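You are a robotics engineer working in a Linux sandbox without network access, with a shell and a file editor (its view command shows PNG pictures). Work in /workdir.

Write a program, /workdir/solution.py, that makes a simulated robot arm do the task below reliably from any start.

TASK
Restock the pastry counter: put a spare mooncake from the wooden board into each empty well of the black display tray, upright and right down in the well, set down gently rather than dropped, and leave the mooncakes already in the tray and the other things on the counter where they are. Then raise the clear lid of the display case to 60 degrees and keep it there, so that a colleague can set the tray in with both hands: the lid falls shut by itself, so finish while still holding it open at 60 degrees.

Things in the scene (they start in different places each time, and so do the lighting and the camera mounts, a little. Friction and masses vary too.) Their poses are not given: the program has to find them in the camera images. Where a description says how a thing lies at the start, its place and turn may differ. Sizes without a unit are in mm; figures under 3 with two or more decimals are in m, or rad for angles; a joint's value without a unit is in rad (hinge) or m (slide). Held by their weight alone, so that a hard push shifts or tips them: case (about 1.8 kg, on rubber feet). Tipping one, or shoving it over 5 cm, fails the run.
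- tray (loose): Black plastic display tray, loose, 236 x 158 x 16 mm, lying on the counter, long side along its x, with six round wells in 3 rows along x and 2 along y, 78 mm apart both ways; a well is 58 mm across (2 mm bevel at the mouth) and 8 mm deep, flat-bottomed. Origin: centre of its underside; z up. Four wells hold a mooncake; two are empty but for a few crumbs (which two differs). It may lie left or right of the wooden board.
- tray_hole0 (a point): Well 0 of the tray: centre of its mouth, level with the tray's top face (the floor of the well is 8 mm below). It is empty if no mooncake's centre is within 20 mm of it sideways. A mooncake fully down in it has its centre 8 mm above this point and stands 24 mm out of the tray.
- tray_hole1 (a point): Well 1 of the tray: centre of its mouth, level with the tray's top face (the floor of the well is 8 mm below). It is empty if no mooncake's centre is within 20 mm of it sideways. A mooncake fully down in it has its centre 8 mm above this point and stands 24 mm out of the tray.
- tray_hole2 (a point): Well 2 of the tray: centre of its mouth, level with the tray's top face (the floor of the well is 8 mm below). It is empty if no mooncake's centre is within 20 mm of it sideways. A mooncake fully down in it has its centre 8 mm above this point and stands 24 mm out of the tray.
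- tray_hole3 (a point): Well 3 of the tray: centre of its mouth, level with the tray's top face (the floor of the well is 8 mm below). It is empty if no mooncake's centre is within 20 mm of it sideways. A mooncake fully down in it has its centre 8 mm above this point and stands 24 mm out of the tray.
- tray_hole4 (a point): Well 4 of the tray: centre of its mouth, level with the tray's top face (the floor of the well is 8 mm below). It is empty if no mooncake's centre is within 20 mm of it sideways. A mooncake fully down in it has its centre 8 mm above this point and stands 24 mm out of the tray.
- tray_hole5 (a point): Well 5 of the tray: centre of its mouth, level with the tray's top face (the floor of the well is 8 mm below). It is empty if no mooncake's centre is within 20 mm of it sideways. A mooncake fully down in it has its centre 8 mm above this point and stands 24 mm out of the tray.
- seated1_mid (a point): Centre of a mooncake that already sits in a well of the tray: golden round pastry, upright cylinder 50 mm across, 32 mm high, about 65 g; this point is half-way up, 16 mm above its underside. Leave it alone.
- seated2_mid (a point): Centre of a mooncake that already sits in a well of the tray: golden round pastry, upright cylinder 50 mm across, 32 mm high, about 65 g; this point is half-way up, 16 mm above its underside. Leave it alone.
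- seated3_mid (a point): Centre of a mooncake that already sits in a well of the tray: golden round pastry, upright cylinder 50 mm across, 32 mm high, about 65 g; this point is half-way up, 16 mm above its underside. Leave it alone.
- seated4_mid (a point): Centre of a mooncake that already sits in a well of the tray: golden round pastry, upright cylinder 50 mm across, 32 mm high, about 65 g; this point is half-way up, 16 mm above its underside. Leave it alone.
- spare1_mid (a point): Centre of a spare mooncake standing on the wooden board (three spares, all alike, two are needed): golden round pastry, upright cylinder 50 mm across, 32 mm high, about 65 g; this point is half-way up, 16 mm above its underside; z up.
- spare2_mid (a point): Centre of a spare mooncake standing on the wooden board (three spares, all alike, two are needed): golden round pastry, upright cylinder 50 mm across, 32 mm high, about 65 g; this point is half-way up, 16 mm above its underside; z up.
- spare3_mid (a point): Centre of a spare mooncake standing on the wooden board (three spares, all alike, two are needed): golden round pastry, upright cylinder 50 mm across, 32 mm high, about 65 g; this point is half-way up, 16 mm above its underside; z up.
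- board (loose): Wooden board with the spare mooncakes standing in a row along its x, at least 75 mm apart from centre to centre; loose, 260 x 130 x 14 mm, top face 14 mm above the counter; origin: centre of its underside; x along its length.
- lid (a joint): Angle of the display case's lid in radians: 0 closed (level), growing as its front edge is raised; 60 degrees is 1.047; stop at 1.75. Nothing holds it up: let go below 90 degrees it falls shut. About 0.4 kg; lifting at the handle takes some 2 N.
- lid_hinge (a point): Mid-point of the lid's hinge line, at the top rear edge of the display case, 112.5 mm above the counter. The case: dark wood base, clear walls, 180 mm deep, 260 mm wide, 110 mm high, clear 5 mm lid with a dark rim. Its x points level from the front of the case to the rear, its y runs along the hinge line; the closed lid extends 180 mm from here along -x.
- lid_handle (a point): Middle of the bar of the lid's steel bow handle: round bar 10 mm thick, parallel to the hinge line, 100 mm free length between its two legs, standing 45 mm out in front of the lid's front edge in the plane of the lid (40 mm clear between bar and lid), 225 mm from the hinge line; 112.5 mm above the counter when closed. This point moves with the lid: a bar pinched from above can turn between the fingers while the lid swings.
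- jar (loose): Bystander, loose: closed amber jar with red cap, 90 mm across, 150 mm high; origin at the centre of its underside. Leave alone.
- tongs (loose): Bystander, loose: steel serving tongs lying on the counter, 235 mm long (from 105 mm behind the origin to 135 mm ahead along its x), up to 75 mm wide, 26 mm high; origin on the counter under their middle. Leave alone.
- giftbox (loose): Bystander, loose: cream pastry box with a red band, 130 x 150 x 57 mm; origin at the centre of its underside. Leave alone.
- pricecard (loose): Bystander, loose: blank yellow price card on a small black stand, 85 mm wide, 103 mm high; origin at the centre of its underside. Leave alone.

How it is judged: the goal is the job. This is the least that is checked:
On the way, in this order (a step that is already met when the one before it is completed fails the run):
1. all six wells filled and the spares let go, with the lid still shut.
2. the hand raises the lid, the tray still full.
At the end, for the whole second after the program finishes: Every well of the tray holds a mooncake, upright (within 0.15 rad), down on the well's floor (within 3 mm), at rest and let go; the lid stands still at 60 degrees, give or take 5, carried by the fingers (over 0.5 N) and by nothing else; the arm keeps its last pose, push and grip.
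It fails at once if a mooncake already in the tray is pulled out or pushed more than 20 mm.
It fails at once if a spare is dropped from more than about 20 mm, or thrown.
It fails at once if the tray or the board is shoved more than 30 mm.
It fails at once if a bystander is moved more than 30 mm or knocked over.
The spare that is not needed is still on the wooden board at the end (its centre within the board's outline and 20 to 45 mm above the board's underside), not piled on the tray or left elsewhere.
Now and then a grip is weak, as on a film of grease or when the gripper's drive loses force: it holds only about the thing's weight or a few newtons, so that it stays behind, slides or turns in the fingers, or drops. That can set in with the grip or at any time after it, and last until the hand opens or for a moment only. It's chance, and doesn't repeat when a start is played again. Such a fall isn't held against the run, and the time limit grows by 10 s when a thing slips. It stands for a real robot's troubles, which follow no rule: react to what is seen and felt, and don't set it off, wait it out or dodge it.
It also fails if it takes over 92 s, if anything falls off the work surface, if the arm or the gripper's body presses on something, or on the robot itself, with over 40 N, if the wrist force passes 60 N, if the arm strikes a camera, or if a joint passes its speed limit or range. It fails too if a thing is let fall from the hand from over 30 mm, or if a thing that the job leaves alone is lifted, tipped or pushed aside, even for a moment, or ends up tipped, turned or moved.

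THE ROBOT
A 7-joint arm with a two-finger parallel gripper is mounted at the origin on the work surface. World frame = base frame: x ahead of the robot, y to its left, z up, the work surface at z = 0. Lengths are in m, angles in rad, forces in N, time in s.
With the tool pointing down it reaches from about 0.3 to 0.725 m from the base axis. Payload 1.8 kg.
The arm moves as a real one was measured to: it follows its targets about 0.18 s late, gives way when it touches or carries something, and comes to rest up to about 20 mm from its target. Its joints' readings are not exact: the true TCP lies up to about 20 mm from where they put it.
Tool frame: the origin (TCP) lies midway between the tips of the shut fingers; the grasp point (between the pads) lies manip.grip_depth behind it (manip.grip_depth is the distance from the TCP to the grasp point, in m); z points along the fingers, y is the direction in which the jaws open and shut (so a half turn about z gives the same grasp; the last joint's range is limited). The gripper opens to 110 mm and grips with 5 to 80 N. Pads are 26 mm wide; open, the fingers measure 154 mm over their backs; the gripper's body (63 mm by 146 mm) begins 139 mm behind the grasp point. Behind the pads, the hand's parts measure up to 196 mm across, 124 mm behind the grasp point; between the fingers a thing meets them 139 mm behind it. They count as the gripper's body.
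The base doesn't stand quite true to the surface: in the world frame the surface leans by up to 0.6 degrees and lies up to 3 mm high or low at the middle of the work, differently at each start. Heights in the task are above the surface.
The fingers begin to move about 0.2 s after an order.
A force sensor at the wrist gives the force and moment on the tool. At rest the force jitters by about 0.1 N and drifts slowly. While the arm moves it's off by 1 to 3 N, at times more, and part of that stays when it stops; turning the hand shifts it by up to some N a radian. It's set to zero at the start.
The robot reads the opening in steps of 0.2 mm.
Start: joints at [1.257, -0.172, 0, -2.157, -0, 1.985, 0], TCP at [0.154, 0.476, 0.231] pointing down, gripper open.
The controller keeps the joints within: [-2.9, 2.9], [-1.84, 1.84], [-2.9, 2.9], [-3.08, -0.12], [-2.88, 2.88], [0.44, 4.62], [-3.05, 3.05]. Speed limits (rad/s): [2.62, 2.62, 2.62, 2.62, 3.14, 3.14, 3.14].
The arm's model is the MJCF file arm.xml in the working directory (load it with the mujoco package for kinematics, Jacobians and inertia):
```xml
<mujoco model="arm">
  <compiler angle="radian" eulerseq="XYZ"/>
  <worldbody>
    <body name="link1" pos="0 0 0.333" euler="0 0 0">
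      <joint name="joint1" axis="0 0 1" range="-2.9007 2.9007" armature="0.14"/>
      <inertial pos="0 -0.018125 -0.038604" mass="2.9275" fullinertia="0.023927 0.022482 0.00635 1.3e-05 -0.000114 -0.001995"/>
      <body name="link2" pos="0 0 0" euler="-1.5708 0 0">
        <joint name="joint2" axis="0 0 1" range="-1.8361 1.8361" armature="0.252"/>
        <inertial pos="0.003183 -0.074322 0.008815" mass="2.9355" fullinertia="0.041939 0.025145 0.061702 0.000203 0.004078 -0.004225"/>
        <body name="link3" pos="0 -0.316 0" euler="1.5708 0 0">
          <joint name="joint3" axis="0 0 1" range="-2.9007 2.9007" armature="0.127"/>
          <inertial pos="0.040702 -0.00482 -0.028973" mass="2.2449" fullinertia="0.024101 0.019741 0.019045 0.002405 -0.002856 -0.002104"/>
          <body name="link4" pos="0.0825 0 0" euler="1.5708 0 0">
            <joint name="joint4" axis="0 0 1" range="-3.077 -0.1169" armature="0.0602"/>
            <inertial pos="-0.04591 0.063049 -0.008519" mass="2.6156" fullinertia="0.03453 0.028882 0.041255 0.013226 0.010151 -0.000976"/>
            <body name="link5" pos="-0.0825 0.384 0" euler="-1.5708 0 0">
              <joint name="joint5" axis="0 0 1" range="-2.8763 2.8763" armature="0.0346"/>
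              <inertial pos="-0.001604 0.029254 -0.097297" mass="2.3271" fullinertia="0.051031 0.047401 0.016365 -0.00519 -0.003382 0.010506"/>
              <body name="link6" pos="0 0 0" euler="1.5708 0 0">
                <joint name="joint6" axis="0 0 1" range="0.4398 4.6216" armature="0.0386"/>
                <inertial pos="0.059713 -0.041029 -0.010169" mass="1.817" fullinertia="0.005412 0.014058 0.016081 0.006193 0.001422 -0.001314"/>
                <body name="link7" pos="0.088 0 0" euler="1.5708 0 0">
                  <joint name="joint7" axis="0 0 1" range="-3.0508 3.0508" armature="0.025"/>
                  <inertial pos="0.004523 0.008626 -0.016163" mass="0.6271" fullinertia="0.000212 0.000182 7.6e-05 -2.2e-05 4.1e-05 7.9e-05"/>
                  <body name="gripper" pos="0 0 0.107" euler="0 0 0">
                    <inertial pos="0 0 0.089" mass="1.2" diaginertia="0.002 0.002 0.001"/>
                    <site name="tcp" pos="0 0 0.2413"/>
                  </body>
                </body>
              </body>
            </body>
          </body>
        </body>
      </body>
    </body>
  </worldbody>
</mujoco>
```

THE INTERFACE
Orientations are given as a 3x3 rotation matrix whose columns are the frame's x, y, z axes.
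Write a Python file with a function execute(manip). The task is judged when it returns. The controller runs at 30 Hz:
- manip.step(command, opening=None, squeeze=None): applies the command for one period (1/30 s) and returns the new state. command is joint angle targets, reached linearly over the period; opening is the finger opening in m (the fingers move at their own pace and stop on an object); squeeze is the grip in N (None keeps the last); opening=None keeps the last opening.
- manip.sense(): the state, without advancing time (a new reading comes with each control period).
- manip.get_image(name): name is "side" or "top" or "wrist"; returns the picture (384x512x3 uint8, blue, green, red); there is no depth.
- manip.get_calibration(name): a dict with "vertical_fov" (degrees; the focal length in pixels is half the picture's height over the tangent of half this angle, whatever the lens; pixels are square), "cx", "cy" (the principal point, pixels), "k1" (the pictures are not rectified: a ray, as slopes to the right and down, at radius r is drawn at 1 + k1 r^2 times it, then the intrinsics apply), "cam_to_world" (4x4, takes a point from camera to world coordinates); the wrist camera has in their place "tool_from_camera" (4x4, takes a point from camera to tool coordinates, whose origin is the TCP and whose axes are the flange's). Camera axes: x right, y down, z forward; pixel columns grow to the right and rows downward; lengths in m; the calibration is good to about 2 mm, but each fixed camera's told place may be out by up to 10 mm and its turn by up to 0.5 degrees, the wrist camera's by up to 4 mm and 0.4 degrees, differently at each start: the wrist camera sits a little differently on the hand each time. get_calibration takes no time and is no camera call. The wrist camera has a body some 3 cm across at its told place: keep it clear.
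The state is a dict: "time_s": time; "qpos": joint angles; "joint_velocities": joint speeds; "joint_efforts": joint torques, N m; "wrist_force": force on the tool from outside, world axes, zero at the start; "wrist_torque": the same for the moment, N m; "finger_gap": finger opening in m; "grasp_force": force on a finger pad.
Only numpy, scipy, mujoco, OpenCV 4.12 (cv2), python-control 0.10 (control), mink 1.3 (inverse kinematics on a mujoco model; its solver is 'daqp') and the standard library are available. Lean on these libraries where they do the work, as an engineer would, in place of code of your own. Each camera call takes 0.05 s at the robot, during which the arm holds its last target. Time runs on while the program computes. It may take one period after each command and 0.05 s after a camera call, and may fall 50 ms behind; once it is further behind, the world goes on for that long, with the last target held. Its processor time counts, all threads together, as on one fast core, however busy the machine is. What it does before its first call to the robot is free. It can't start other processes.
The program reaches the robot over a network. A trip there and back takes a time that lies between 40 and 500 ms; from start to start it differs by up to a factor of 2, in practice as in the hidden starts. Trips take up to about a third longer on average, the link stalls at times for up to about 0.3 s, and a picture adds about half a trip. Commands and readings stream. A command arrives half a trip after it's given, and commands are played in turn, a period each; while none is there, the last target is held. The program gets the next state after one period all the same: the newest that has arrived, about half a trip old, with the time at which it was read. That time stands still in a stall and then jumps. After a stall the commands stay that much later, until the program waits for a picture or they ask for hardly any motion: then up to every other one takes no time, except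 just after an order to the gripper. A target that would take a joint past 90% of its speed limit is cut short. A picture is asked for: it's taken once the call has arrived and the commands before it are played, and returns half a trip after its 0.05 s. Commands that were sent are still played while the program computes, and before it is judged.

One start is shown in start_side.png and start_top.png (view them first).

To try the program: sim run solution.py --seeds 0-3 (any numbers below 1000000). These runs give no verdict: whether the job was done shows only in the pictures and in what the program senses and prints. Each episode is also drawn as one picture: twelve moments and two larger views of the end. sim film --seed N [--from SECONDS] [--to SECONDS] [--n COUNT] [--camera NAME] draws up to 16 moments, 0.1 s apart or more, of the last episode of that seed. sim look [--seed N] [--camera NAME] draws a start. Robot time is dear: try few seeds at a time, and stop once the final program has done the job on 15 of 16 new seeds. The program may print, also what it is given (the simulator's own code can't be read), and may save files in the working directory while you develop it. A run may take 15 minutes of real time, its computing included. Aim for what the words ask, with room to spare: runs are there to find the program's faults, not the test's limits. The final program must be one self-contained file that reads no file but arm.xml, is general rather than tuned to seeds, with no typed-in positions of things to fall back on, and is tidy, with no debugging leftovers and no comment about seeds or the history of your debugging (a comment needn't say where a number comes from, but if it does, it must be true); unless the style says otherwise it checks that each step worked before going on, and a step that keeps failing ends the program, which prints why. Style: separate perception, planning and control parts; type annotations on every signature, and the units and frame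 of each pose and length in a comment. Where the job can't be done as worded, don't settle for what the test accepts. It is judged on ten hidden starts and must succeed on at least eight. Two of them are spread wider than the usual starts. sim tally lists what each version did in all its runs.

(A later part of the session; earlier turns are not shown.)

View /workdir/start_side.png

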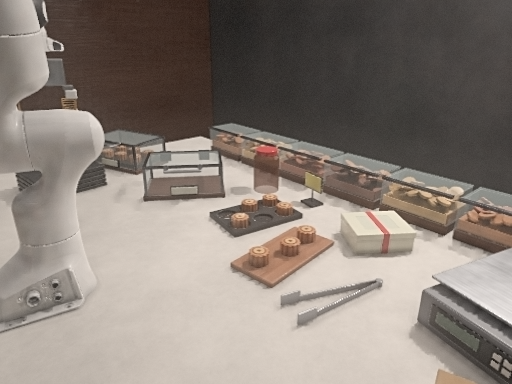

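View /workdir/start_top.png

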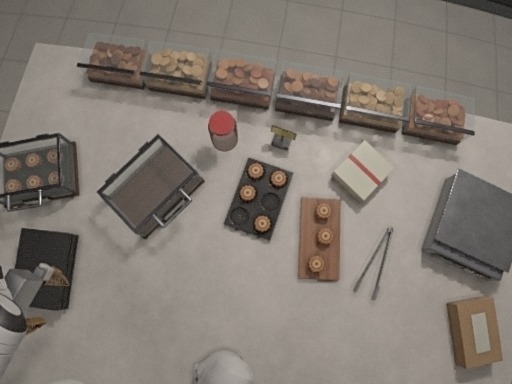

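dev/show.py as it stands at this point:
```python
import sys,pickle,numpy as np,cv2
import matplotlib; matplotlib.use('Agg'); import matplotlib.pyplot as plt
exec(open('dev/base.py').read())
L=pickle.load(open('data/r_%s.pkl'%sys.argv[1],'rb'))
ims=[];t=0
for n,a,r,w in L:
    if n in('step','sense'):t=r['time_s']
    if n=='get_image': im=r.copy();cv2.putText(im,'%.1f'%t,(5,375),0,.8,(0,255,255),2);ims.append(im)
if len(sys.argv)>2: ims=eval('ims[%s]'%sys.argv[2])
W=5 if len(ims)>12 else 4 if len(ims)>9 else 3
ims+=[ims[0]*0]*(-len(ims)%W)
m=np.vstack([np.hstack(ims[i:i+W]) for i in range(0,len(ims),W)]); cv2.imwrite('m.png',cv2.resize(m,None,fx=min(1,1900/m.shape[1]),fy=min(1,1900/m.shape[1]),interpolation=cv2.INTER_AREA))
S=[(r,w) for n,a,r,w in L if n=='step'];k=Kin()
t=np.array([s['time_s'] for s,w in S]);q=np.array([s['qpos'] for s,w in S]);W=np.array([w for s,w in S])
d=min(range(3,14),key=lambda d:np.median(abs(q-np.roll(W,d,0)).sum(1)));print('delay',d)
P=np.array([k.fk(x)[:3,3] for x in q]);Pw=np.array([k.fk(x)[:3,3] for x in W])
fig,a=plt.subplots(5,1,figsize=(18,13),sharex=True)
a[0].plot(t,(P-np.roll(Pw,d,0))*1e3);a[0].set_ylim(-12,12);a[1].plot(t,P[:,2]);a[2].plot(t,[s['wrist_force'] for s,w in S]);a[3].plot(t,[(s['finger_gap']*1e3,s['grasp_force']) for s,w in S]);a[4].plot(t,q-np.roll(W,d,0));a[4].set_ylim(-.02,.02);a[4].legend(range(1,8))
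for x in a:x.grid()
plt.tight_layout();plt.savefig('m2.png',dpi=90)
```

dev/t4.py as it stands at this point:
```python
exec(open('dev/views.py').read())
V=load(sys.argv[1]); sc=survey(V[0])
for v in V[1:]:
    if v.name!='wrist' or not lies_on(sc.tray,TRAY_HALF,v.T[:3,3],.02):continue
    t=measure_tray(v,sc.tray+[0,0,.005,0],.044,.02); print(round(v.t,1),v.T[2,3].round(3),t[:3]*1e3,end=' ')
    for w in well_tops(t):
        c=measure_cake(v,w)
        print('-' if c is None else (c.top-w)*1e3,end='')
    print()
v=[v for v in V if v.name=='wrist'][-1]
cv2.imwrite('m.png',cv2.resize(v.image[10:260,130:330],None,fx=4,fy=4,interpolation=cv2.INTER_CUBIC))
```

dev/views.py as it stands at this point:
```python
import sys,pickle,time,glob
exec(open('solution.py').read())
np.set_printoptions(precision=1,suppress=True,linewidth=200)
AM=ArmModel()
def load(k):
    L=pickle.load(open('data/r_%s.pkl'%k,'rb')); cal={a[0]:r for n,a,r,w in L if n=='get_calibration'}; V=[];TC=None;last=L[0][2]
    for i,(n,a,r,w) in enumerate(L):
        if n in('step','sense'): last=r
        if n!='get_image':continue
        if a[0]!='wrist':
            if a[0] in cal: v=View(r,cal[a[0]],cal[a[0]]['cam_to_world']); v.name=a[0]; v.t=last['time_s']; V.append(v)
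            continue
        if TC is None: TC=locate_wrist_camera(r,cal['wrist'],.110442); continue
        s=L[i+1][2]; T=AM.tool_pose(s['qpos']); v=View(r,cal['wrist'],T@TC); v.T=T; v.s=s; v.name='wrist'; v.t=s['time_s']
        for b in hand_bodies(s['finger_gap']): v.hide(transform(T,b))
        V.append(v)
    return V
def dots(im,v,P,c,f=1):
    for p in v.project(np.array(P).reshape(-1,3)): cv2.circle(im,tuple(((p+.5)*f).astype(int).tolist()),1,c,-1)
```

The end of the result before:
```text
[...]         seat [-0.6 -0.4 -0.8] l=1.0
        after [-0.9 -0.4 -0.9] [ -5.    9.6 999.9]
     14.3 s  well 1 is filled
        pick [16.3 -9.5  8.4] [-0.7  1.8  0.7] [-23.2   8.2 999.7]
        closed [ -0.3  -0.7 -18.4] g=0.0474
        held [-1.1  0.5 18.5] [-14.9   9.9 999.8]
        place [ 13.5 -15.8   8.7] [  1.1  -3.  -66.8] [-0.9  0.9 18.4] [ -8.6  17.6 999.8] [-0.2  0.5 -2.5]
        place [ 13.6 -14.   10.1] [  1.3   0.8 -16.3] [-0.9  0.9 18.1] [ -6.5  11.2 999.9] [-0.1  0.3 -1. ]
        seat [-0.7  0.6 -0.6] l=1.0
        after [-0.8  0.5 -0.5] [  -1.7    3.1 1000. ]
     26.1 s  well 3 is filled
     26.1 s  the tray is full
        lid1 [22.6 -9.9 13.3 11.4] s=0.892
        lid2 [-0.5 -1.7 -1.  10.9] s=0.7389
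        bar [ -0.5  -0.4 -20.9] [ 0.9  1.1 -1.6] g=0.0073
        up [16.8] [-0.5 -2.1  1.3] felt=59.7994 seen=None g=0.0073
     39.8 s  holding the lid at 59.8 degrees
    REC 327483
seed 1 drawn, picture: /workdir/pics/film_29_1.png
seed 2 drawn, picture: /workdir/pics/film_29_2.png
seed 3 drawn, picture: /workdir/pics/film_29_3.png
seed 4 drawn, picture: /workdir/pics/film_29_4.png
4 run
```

```bash
cd /workdir; python dev/t4.py 313980; cat > dev/t5.py <<'E'
exec(open('dev/views.py').read())
_f=fit_outline
last={}
def fit_outline(view,model,*a,**k):
    r=_f(view,model,*a,**k); last['p']=model(r.values)[0]; last['r']=r; return r
ims=[]
for k in sys.argv[1:]:
    V=load(k); sc=survey(V[0]); W=[v for v in V if v.name=='wrist']; 
    v=[v for v in W if v.s['finger_gap']>.1][-1]
    lid=measure_lid(v,find_lid_near(v,sc.lid,sc.lid[2]+np.linspace(-.01,.03,5),.002),(4,2,1.5),.02).values
    v=[v for v in W if .03<v.s['finger_gap']<.034][-1]; lid=measure_lid(v,lid,(5,2,1.5),.002).values
    v=W[-1]; a=measure_lid_angle(v,lid,1.03); r=last['r']; print(k,np.degrees(r.values[4]).round(1),round(r.support,2),(r.values[:4]-lid)*1e3)
    im=cv2.resize(v.image,None,fx=2.5,fy=2.5,interpolation=cv2.INTER_CUBIC); dots(im,v,last['p'],(0,255,255),2.5); ims.append(im[:650,280:920])
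ims+=[ims[0]*0]*(-len(ims)%3)
cv2.imwrite('m.png',np.vstack([np.hstack(ims[i:i+3]) for i in range(0,len(ims),3)]))
E
python dev/show.py 321972; python dev/t5.py 309805 313980 303195 321972 327483
```

View /workdir/m.png

View /workdir/m2.png

```text
11.2 0.111 [ 539.7 -261.6    3.9] --[ 0.3  3.2 -3.5]-[-0.9  1.9 -2.7][0.3 1.4 1.3]
12.7 0.041 [ 540.3 -258.6    3.8] -[-2.7 -1.5 16.2][-0.3  3.  -2.4]-[-1.3  2.  -1.8][-1.   1.9  1.3]
13.7 0.041 [ 540.2 -258.5    3.6] --[-0.2  2.8 -2. ]-[-1.3  1.7 -1.6][-0.4  1.5  2.1]
16.8 0.085 [ 540.  -260.1    3.8] -[-2.5  1.8  2.1][-0.1  3.2 -3.8]-[-1.4  1.8 -2.6][-0.3  1.3  1.4]
23.9 0.114 [ 540.1 -261.9    4.7] -[-2.4  2.5  1.5][ 0.2  3.1 -3.3]-[-1.2  2.3 -3.5][-0.   1.8  0.8]
34.2 0.091 [ 537.8 -261.3    4.9] [ 0.5  2.1 -2.8][-2.8  1.7  2.4][-0.3  2.  -2.6]-[-1.4  1.2 -2.2]-
35.4 0.046 [ 538.1 -259.4    4.9] [ 0.4  2.4 -3.2][-2.9  1.8  2.1][-0.5  2.1 -2.6]-[-1.3  1.2 -1.6]-
38.6 0.087 [ 537.8 -261.1    4.9] [ 0.5  2.2 -3.2][-2.8  1.7  2.2][-0.4  2.1 -3.2][-0.2  1.2  1.6][-1.5  1.3 -2.2]-
delay 7
309805 57.3 0.65 [ 2.1 -0.2  0.1 -7.2]
313980 60.7 0.64 [  0.1  -2.2  -0.3 -11.6]
303195 58.1 0.71 [ 0.8 -4.3 -0.5 -7.8]
321972 59.2 0.64 [ 0.7 -0.7  0.2 -3.9]
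327483 58.7 0.54 [  2.2   2.1  -0.2 -10.1]
```

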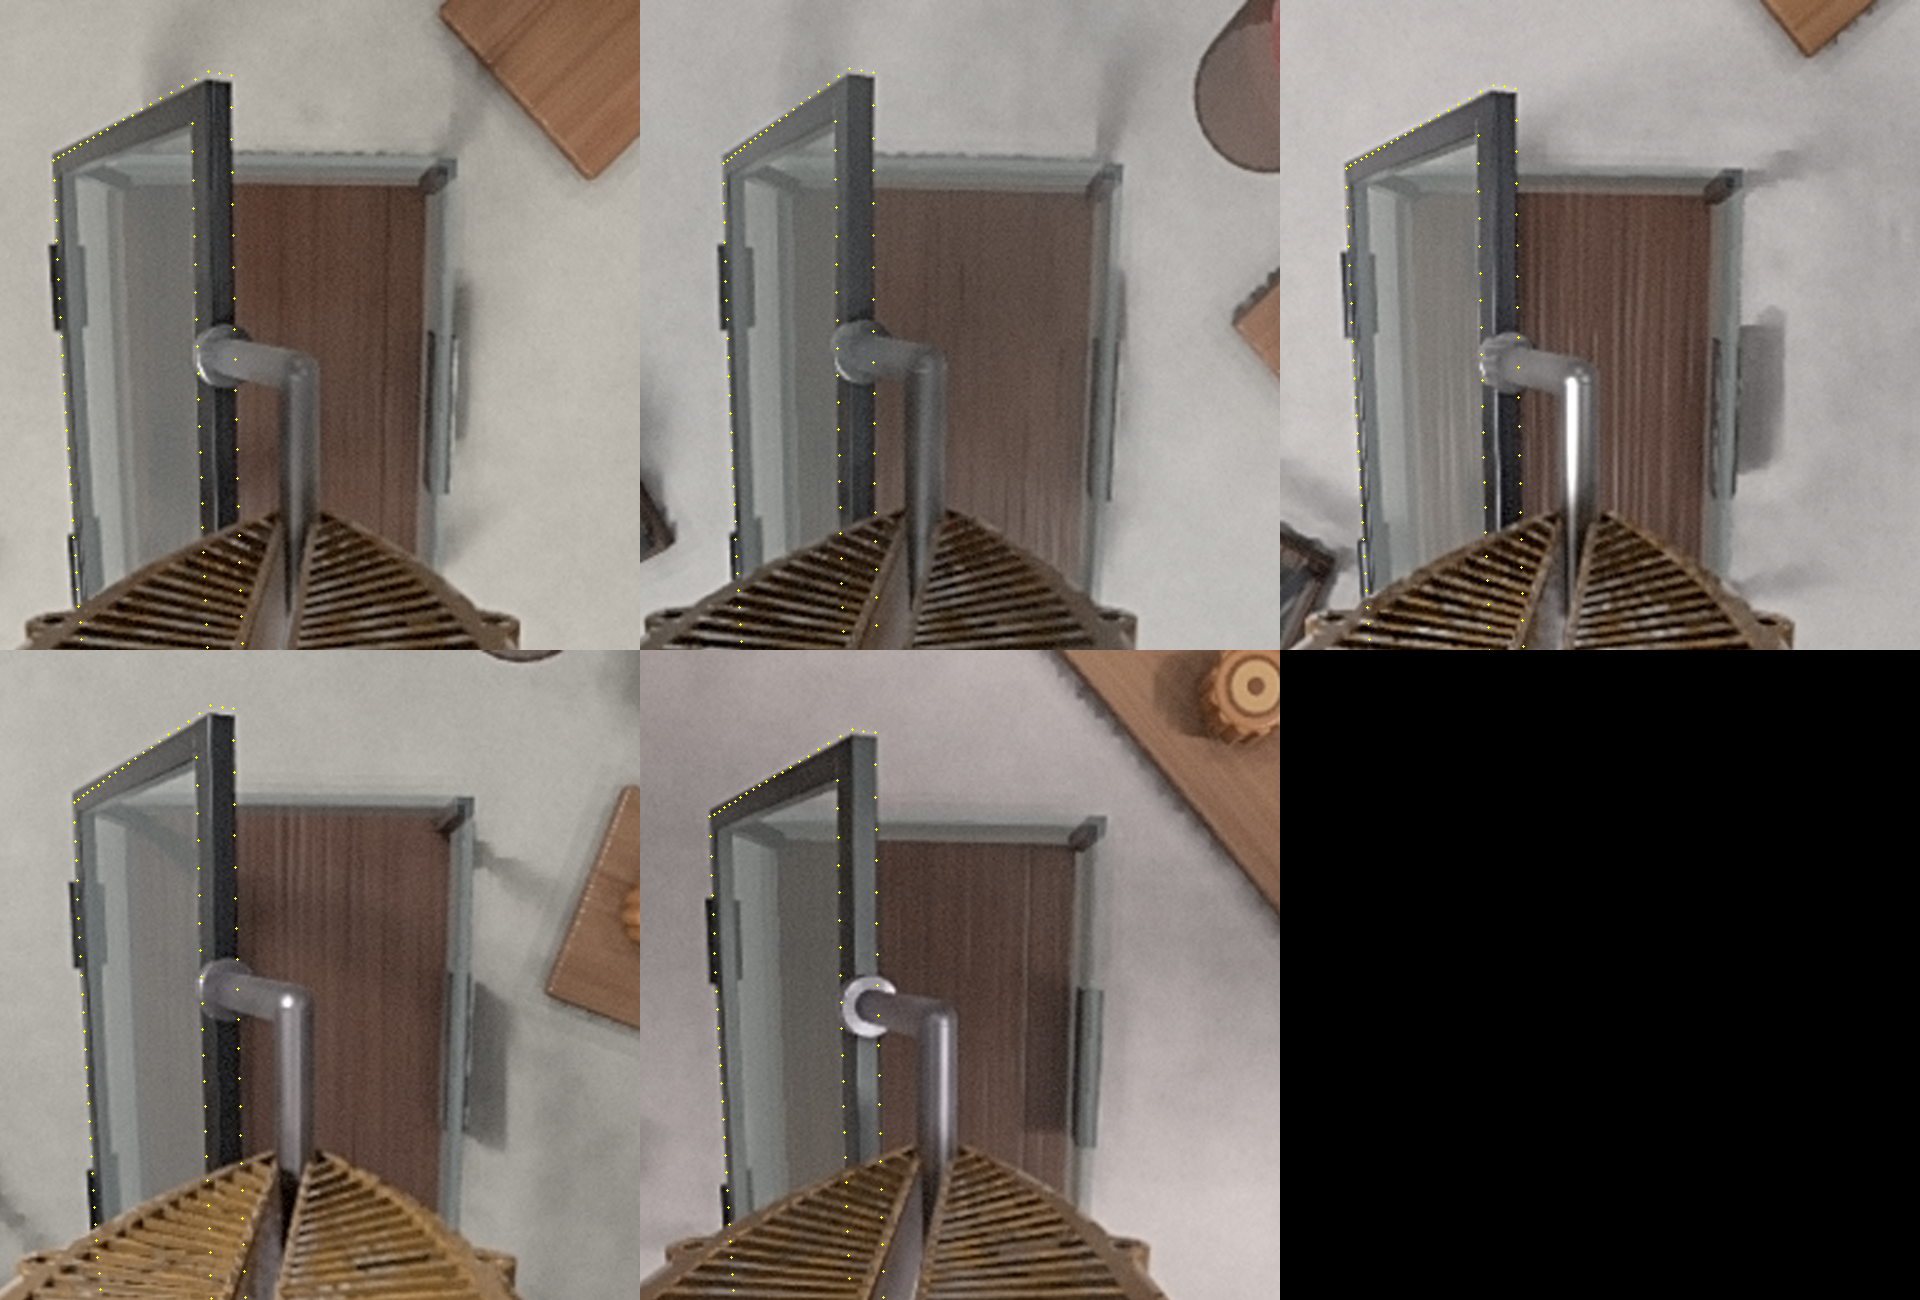

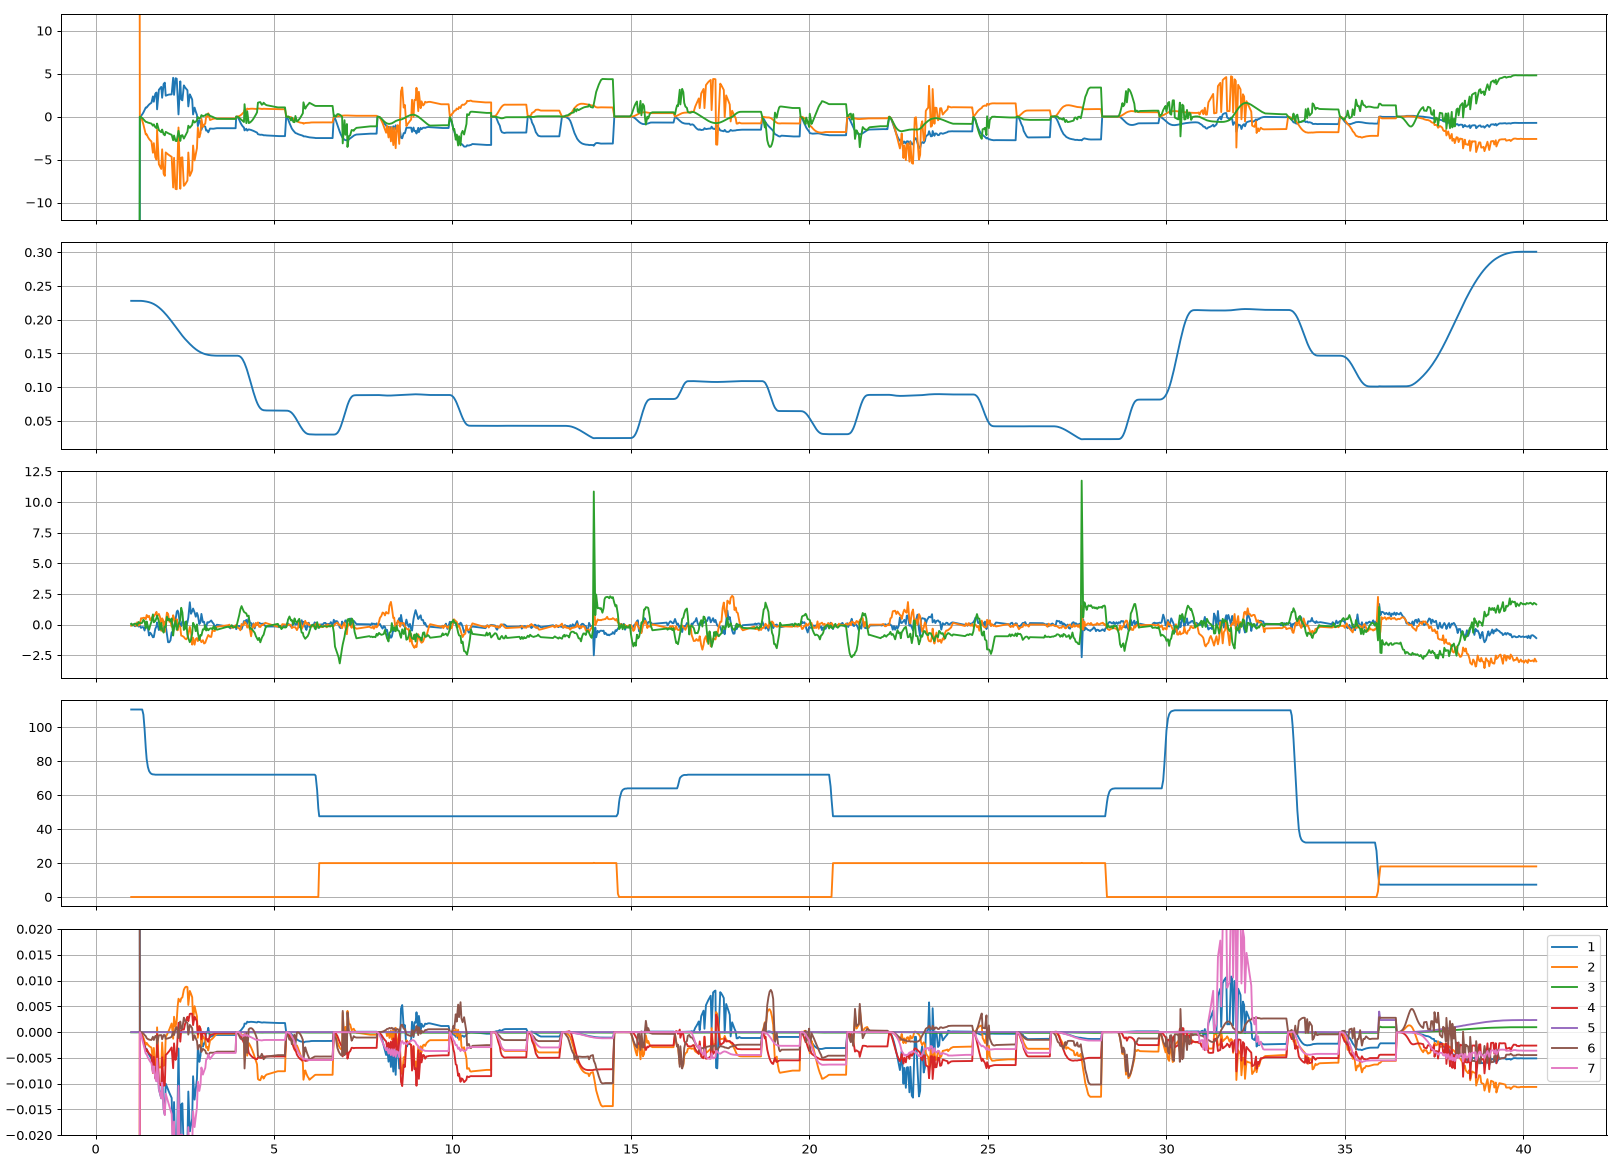

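```bash
cd /workdir; cat > dev/t6.py <<'E'
exec(open('dev/views.py').read())
np.set_printoptions(precision=2)
a=np.linspace(0,2*np.pi,48,endpoint=False);sp=np.tile(np.c_[np.cos(a),np.sin(a),0*a],(3,1));sg=np.repeat([1,-1,1],48)
ims=[]
for key in sys.argv[1:]:
    V=load(key); sc=survey(V[0])
    vs=[v for v in V[1:] if v.name=='wrist' and lies_on(sc.tray,TRAY_HALF,v.T[:3,3],.02) and v.T[2,3]<.05]
    for v in (vs[0],vs[-1]):
      f=measure_tray(v,sc.tray+[0,0,.005,0],.044,.02);print(key,v.t)
      for i,w in enumerate(well_tops(f)):
        c=measure_cake(v,w)
        if c is None or c.top[2]-w[2]>.008: continue
        k=c.top; z=w[2]; e=v.pose[:3,3]; k=e+(k-e)*(z-e[2])/(k[2]-e[2])
        r=fit_outline(v,lambda x:(np.r_[x[:2],z]+np.repeat(x[2:],48)[:,None]*sp,sp,sg),np.r_[k[:2],CAKE_RINGS],[.01]*5,(1.5,1.5))
        print('  ',i,r.values[2:]*1e3,round((c.top-w)[2]*1e3,1),[int(sample(v.green,v.project(k+rr*sp)).mean()) for rr in (.002,.009,.015,.019)],v.project(k).round())
        if v is vs[0]:
            p=PlanView(v,k,(.032,.032),z,.0002); ims.append(p.draw(v.image))
    L=pickle.load(open('data/r_%s.pkl'%key,'rb'));cmd=None
    for i,(n,aa,r,w) in enumerate(L):
        if n=='step':cmd=aa[0]
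        if n=='sense' and cmd is not None:
            q=r['qpos'];g,_=AM.torques(q,np.zeros(7),np.zeros(7));Kinv=np.array([AM.target_for(q,np.zeros(7),e,np.zeros(3))-q for e in np.eye(7)])
            if key==sys.argv[1]:print('   off',r['joint_efforts']-g-np.linalg.solve(Kinv,cmd-q),g[[1,3]])
            else: o=r['joint_efforts']-g-np.linalg.solve(Kinv,cmd-q)
    if key!=sys.argv[1]:print('   off',o)
ims=ims[:10];ims+=[ims[0]*0]*(-len(ims)%5)
cv2.imwrite('m.png',np.vstack([np.hstack(ims[i:i+5]) for i in range(0,len(ims),5)]))
E
python dev/t6.py 313980 303195 321972
```

View /workdir/m.png

```text
313980 12.725
   2 [ 4.74 13.47 16.34] -2.4 [121, 184, 116, 156] [388. 225.]
   4 [ 5.   13.05 16.63] -1.8 [160, 208, 159, 197] [471. 144.]
   5 [ 4.91 13.66 16.64] 1.3 [123, 182, 113, 153] [400.  57.]
313980 35.425
   0 [ 4.83 13.32 16.36] -3.2 [115, 181, 111, 154] [224.  41.]
   1 [ 4.97 13.74 16.67] 2.1 [122, 178, 114, 153] [307. 133.]
   2 [ 4.75 13.42 16.39] -2.6 [121, 189, 118, 161] [142. 129.]
   4 [ 4.92 13.37 16.5 ] -1.6 [118, 196, 119, 172] [ 71. 211.]
   off [ 0.01  0.16  0.07 -0.05  0.05 -0.06 -0.08] [-41.95  25.07]
   off [ 0.02  0.15  0.11 -0.07  0.02 -0.06 -0.08] [-45.93  23.71]
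   off [ 0.03  0.16  0.11 -0.07  0.03 -0.06 -0.09] [-45.21  24.06]
   off [ 0.21  0.13  0.26 -0.07  0.05 -0.07 -0.09] [-48.61  24.7 ]
   off [ 0.22  0.13  0.27 -0.08  0.03 -0.06 -0.08] [-49.44  23.72]
   off [ 0.22  0.13  0.26 -0.09  0.03 -0.06 -0.08] [-49.26  23.69]
   off [ 0.2   0.12  0.26 -0.08  0.03 -0.06 -0.09] [-48.3   24.31]
   off [ 0.2   0.13  0.25 -0.06  0.05 -0.06 -0.09] [-47.22  24.6 ]
   off [-0.02  0.18  0.03 -0.07  0.02 -0.05 -0.1 ] [-38.13  23.76]
   off [-0.02  0.18  0.04 -0.07  0.01 -0.06 -0.09] [-39.37  22.81]
   off [-0.01  0.18  0.04 -0.08  0.01 -0.06 -0.09] [-38.7   23.34]
   off [ 0.2   0.15  0.23 -0.09  0.02 -0.06 -0.1 ] [-41.67  23.68]
   off [ 0.19  0.15  0.23 -0.09  0.01 -0.06 -0.09] [-42.82  22.76]
   off [ 0.19  0.14  0.23 -0.09  0.02 -0.06 -0.09] [-41.75  23.61]
   off [-0.11  0.15 -0.07 -0.06  0.04 -0.05 -0.09] [-36.04  25.14]
   off [-0.13  0.16 -0.07 -0.06  0.03 -0.05 -0.09] [-37.89  24.32]
   off [-0.19  0.09 -0.06 -0.04  0.07 -0.07 -0.09] [-43.73  25.1 ]
303195 11.7833
   0 [ 4.93 13.56 16.64] 0.7 [115, 188, 111, 155] [143. 141.]
   1 [ 4.89 13.82 16.65] 2.3 [86, 152, 85, 127] [227.  53.]
   3 [ 4.81 13.62 16.45] -0.5 [89, 152, 88, 131] [311. 141.]
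   5 [ 4.79 13.45 16.39] -2.2 [111, 191, 106, 156] [388. 220.]
303195 26.425
   0 [ 4.94 13.61 16.62] 1.0 [112, 187, 108, 154] [58. 58.]
   2 [ 4.83 13.63 16.4 ] -0.7 [115, 191, 109, 158] [148. 142.]
   3 [ 4.83 13.66 16.51] 0.1 [85, 149, 83, 127] [227.  54.]
   5 [ 4.85 13.37 16.39] -2.5 [89, 153, 89, 131] [314. 141.]
   off [-0.16 -0.29 -0.14 -0.07  0.07 -0.1  -0.08]
321972 10.8417
   0 [ 5.06 13.71 16.63] 1.9 [125, 194, 119, 163] [231.  35.]
   1 [ 4.99 13.81 16.86] 4.1 [107, 186, 106, 156] [317. 124.]
   2 [ 4.79 13.57 16.45] -0.9 [119, 189, 113, 158] [147. 125.]
   4 [ 4.79 13.54 16.27] -2.3 [111, 184, 102, 154] [ 76. 205.]
321972 26.425
   1 [ 4.97 13.72 16.76] 2.6 [100, 179, 100, 150] [405.  38.]
   2 [ 4.79 13.5  16.37] -1.9 [117, 185, 111, 155] [228.  36.]
   3 [ 4.92 13.57 16.59] 0.4 [104, 178, 99, 146] [313. 128.]
   4 [ 4.75 13.38 16.21] -4.0 [112, 180, 105, 151] [145. 125.]
   off [ 0.11 -0.43  0.13 -0.06  0.08 -0.11 -0.09]
```

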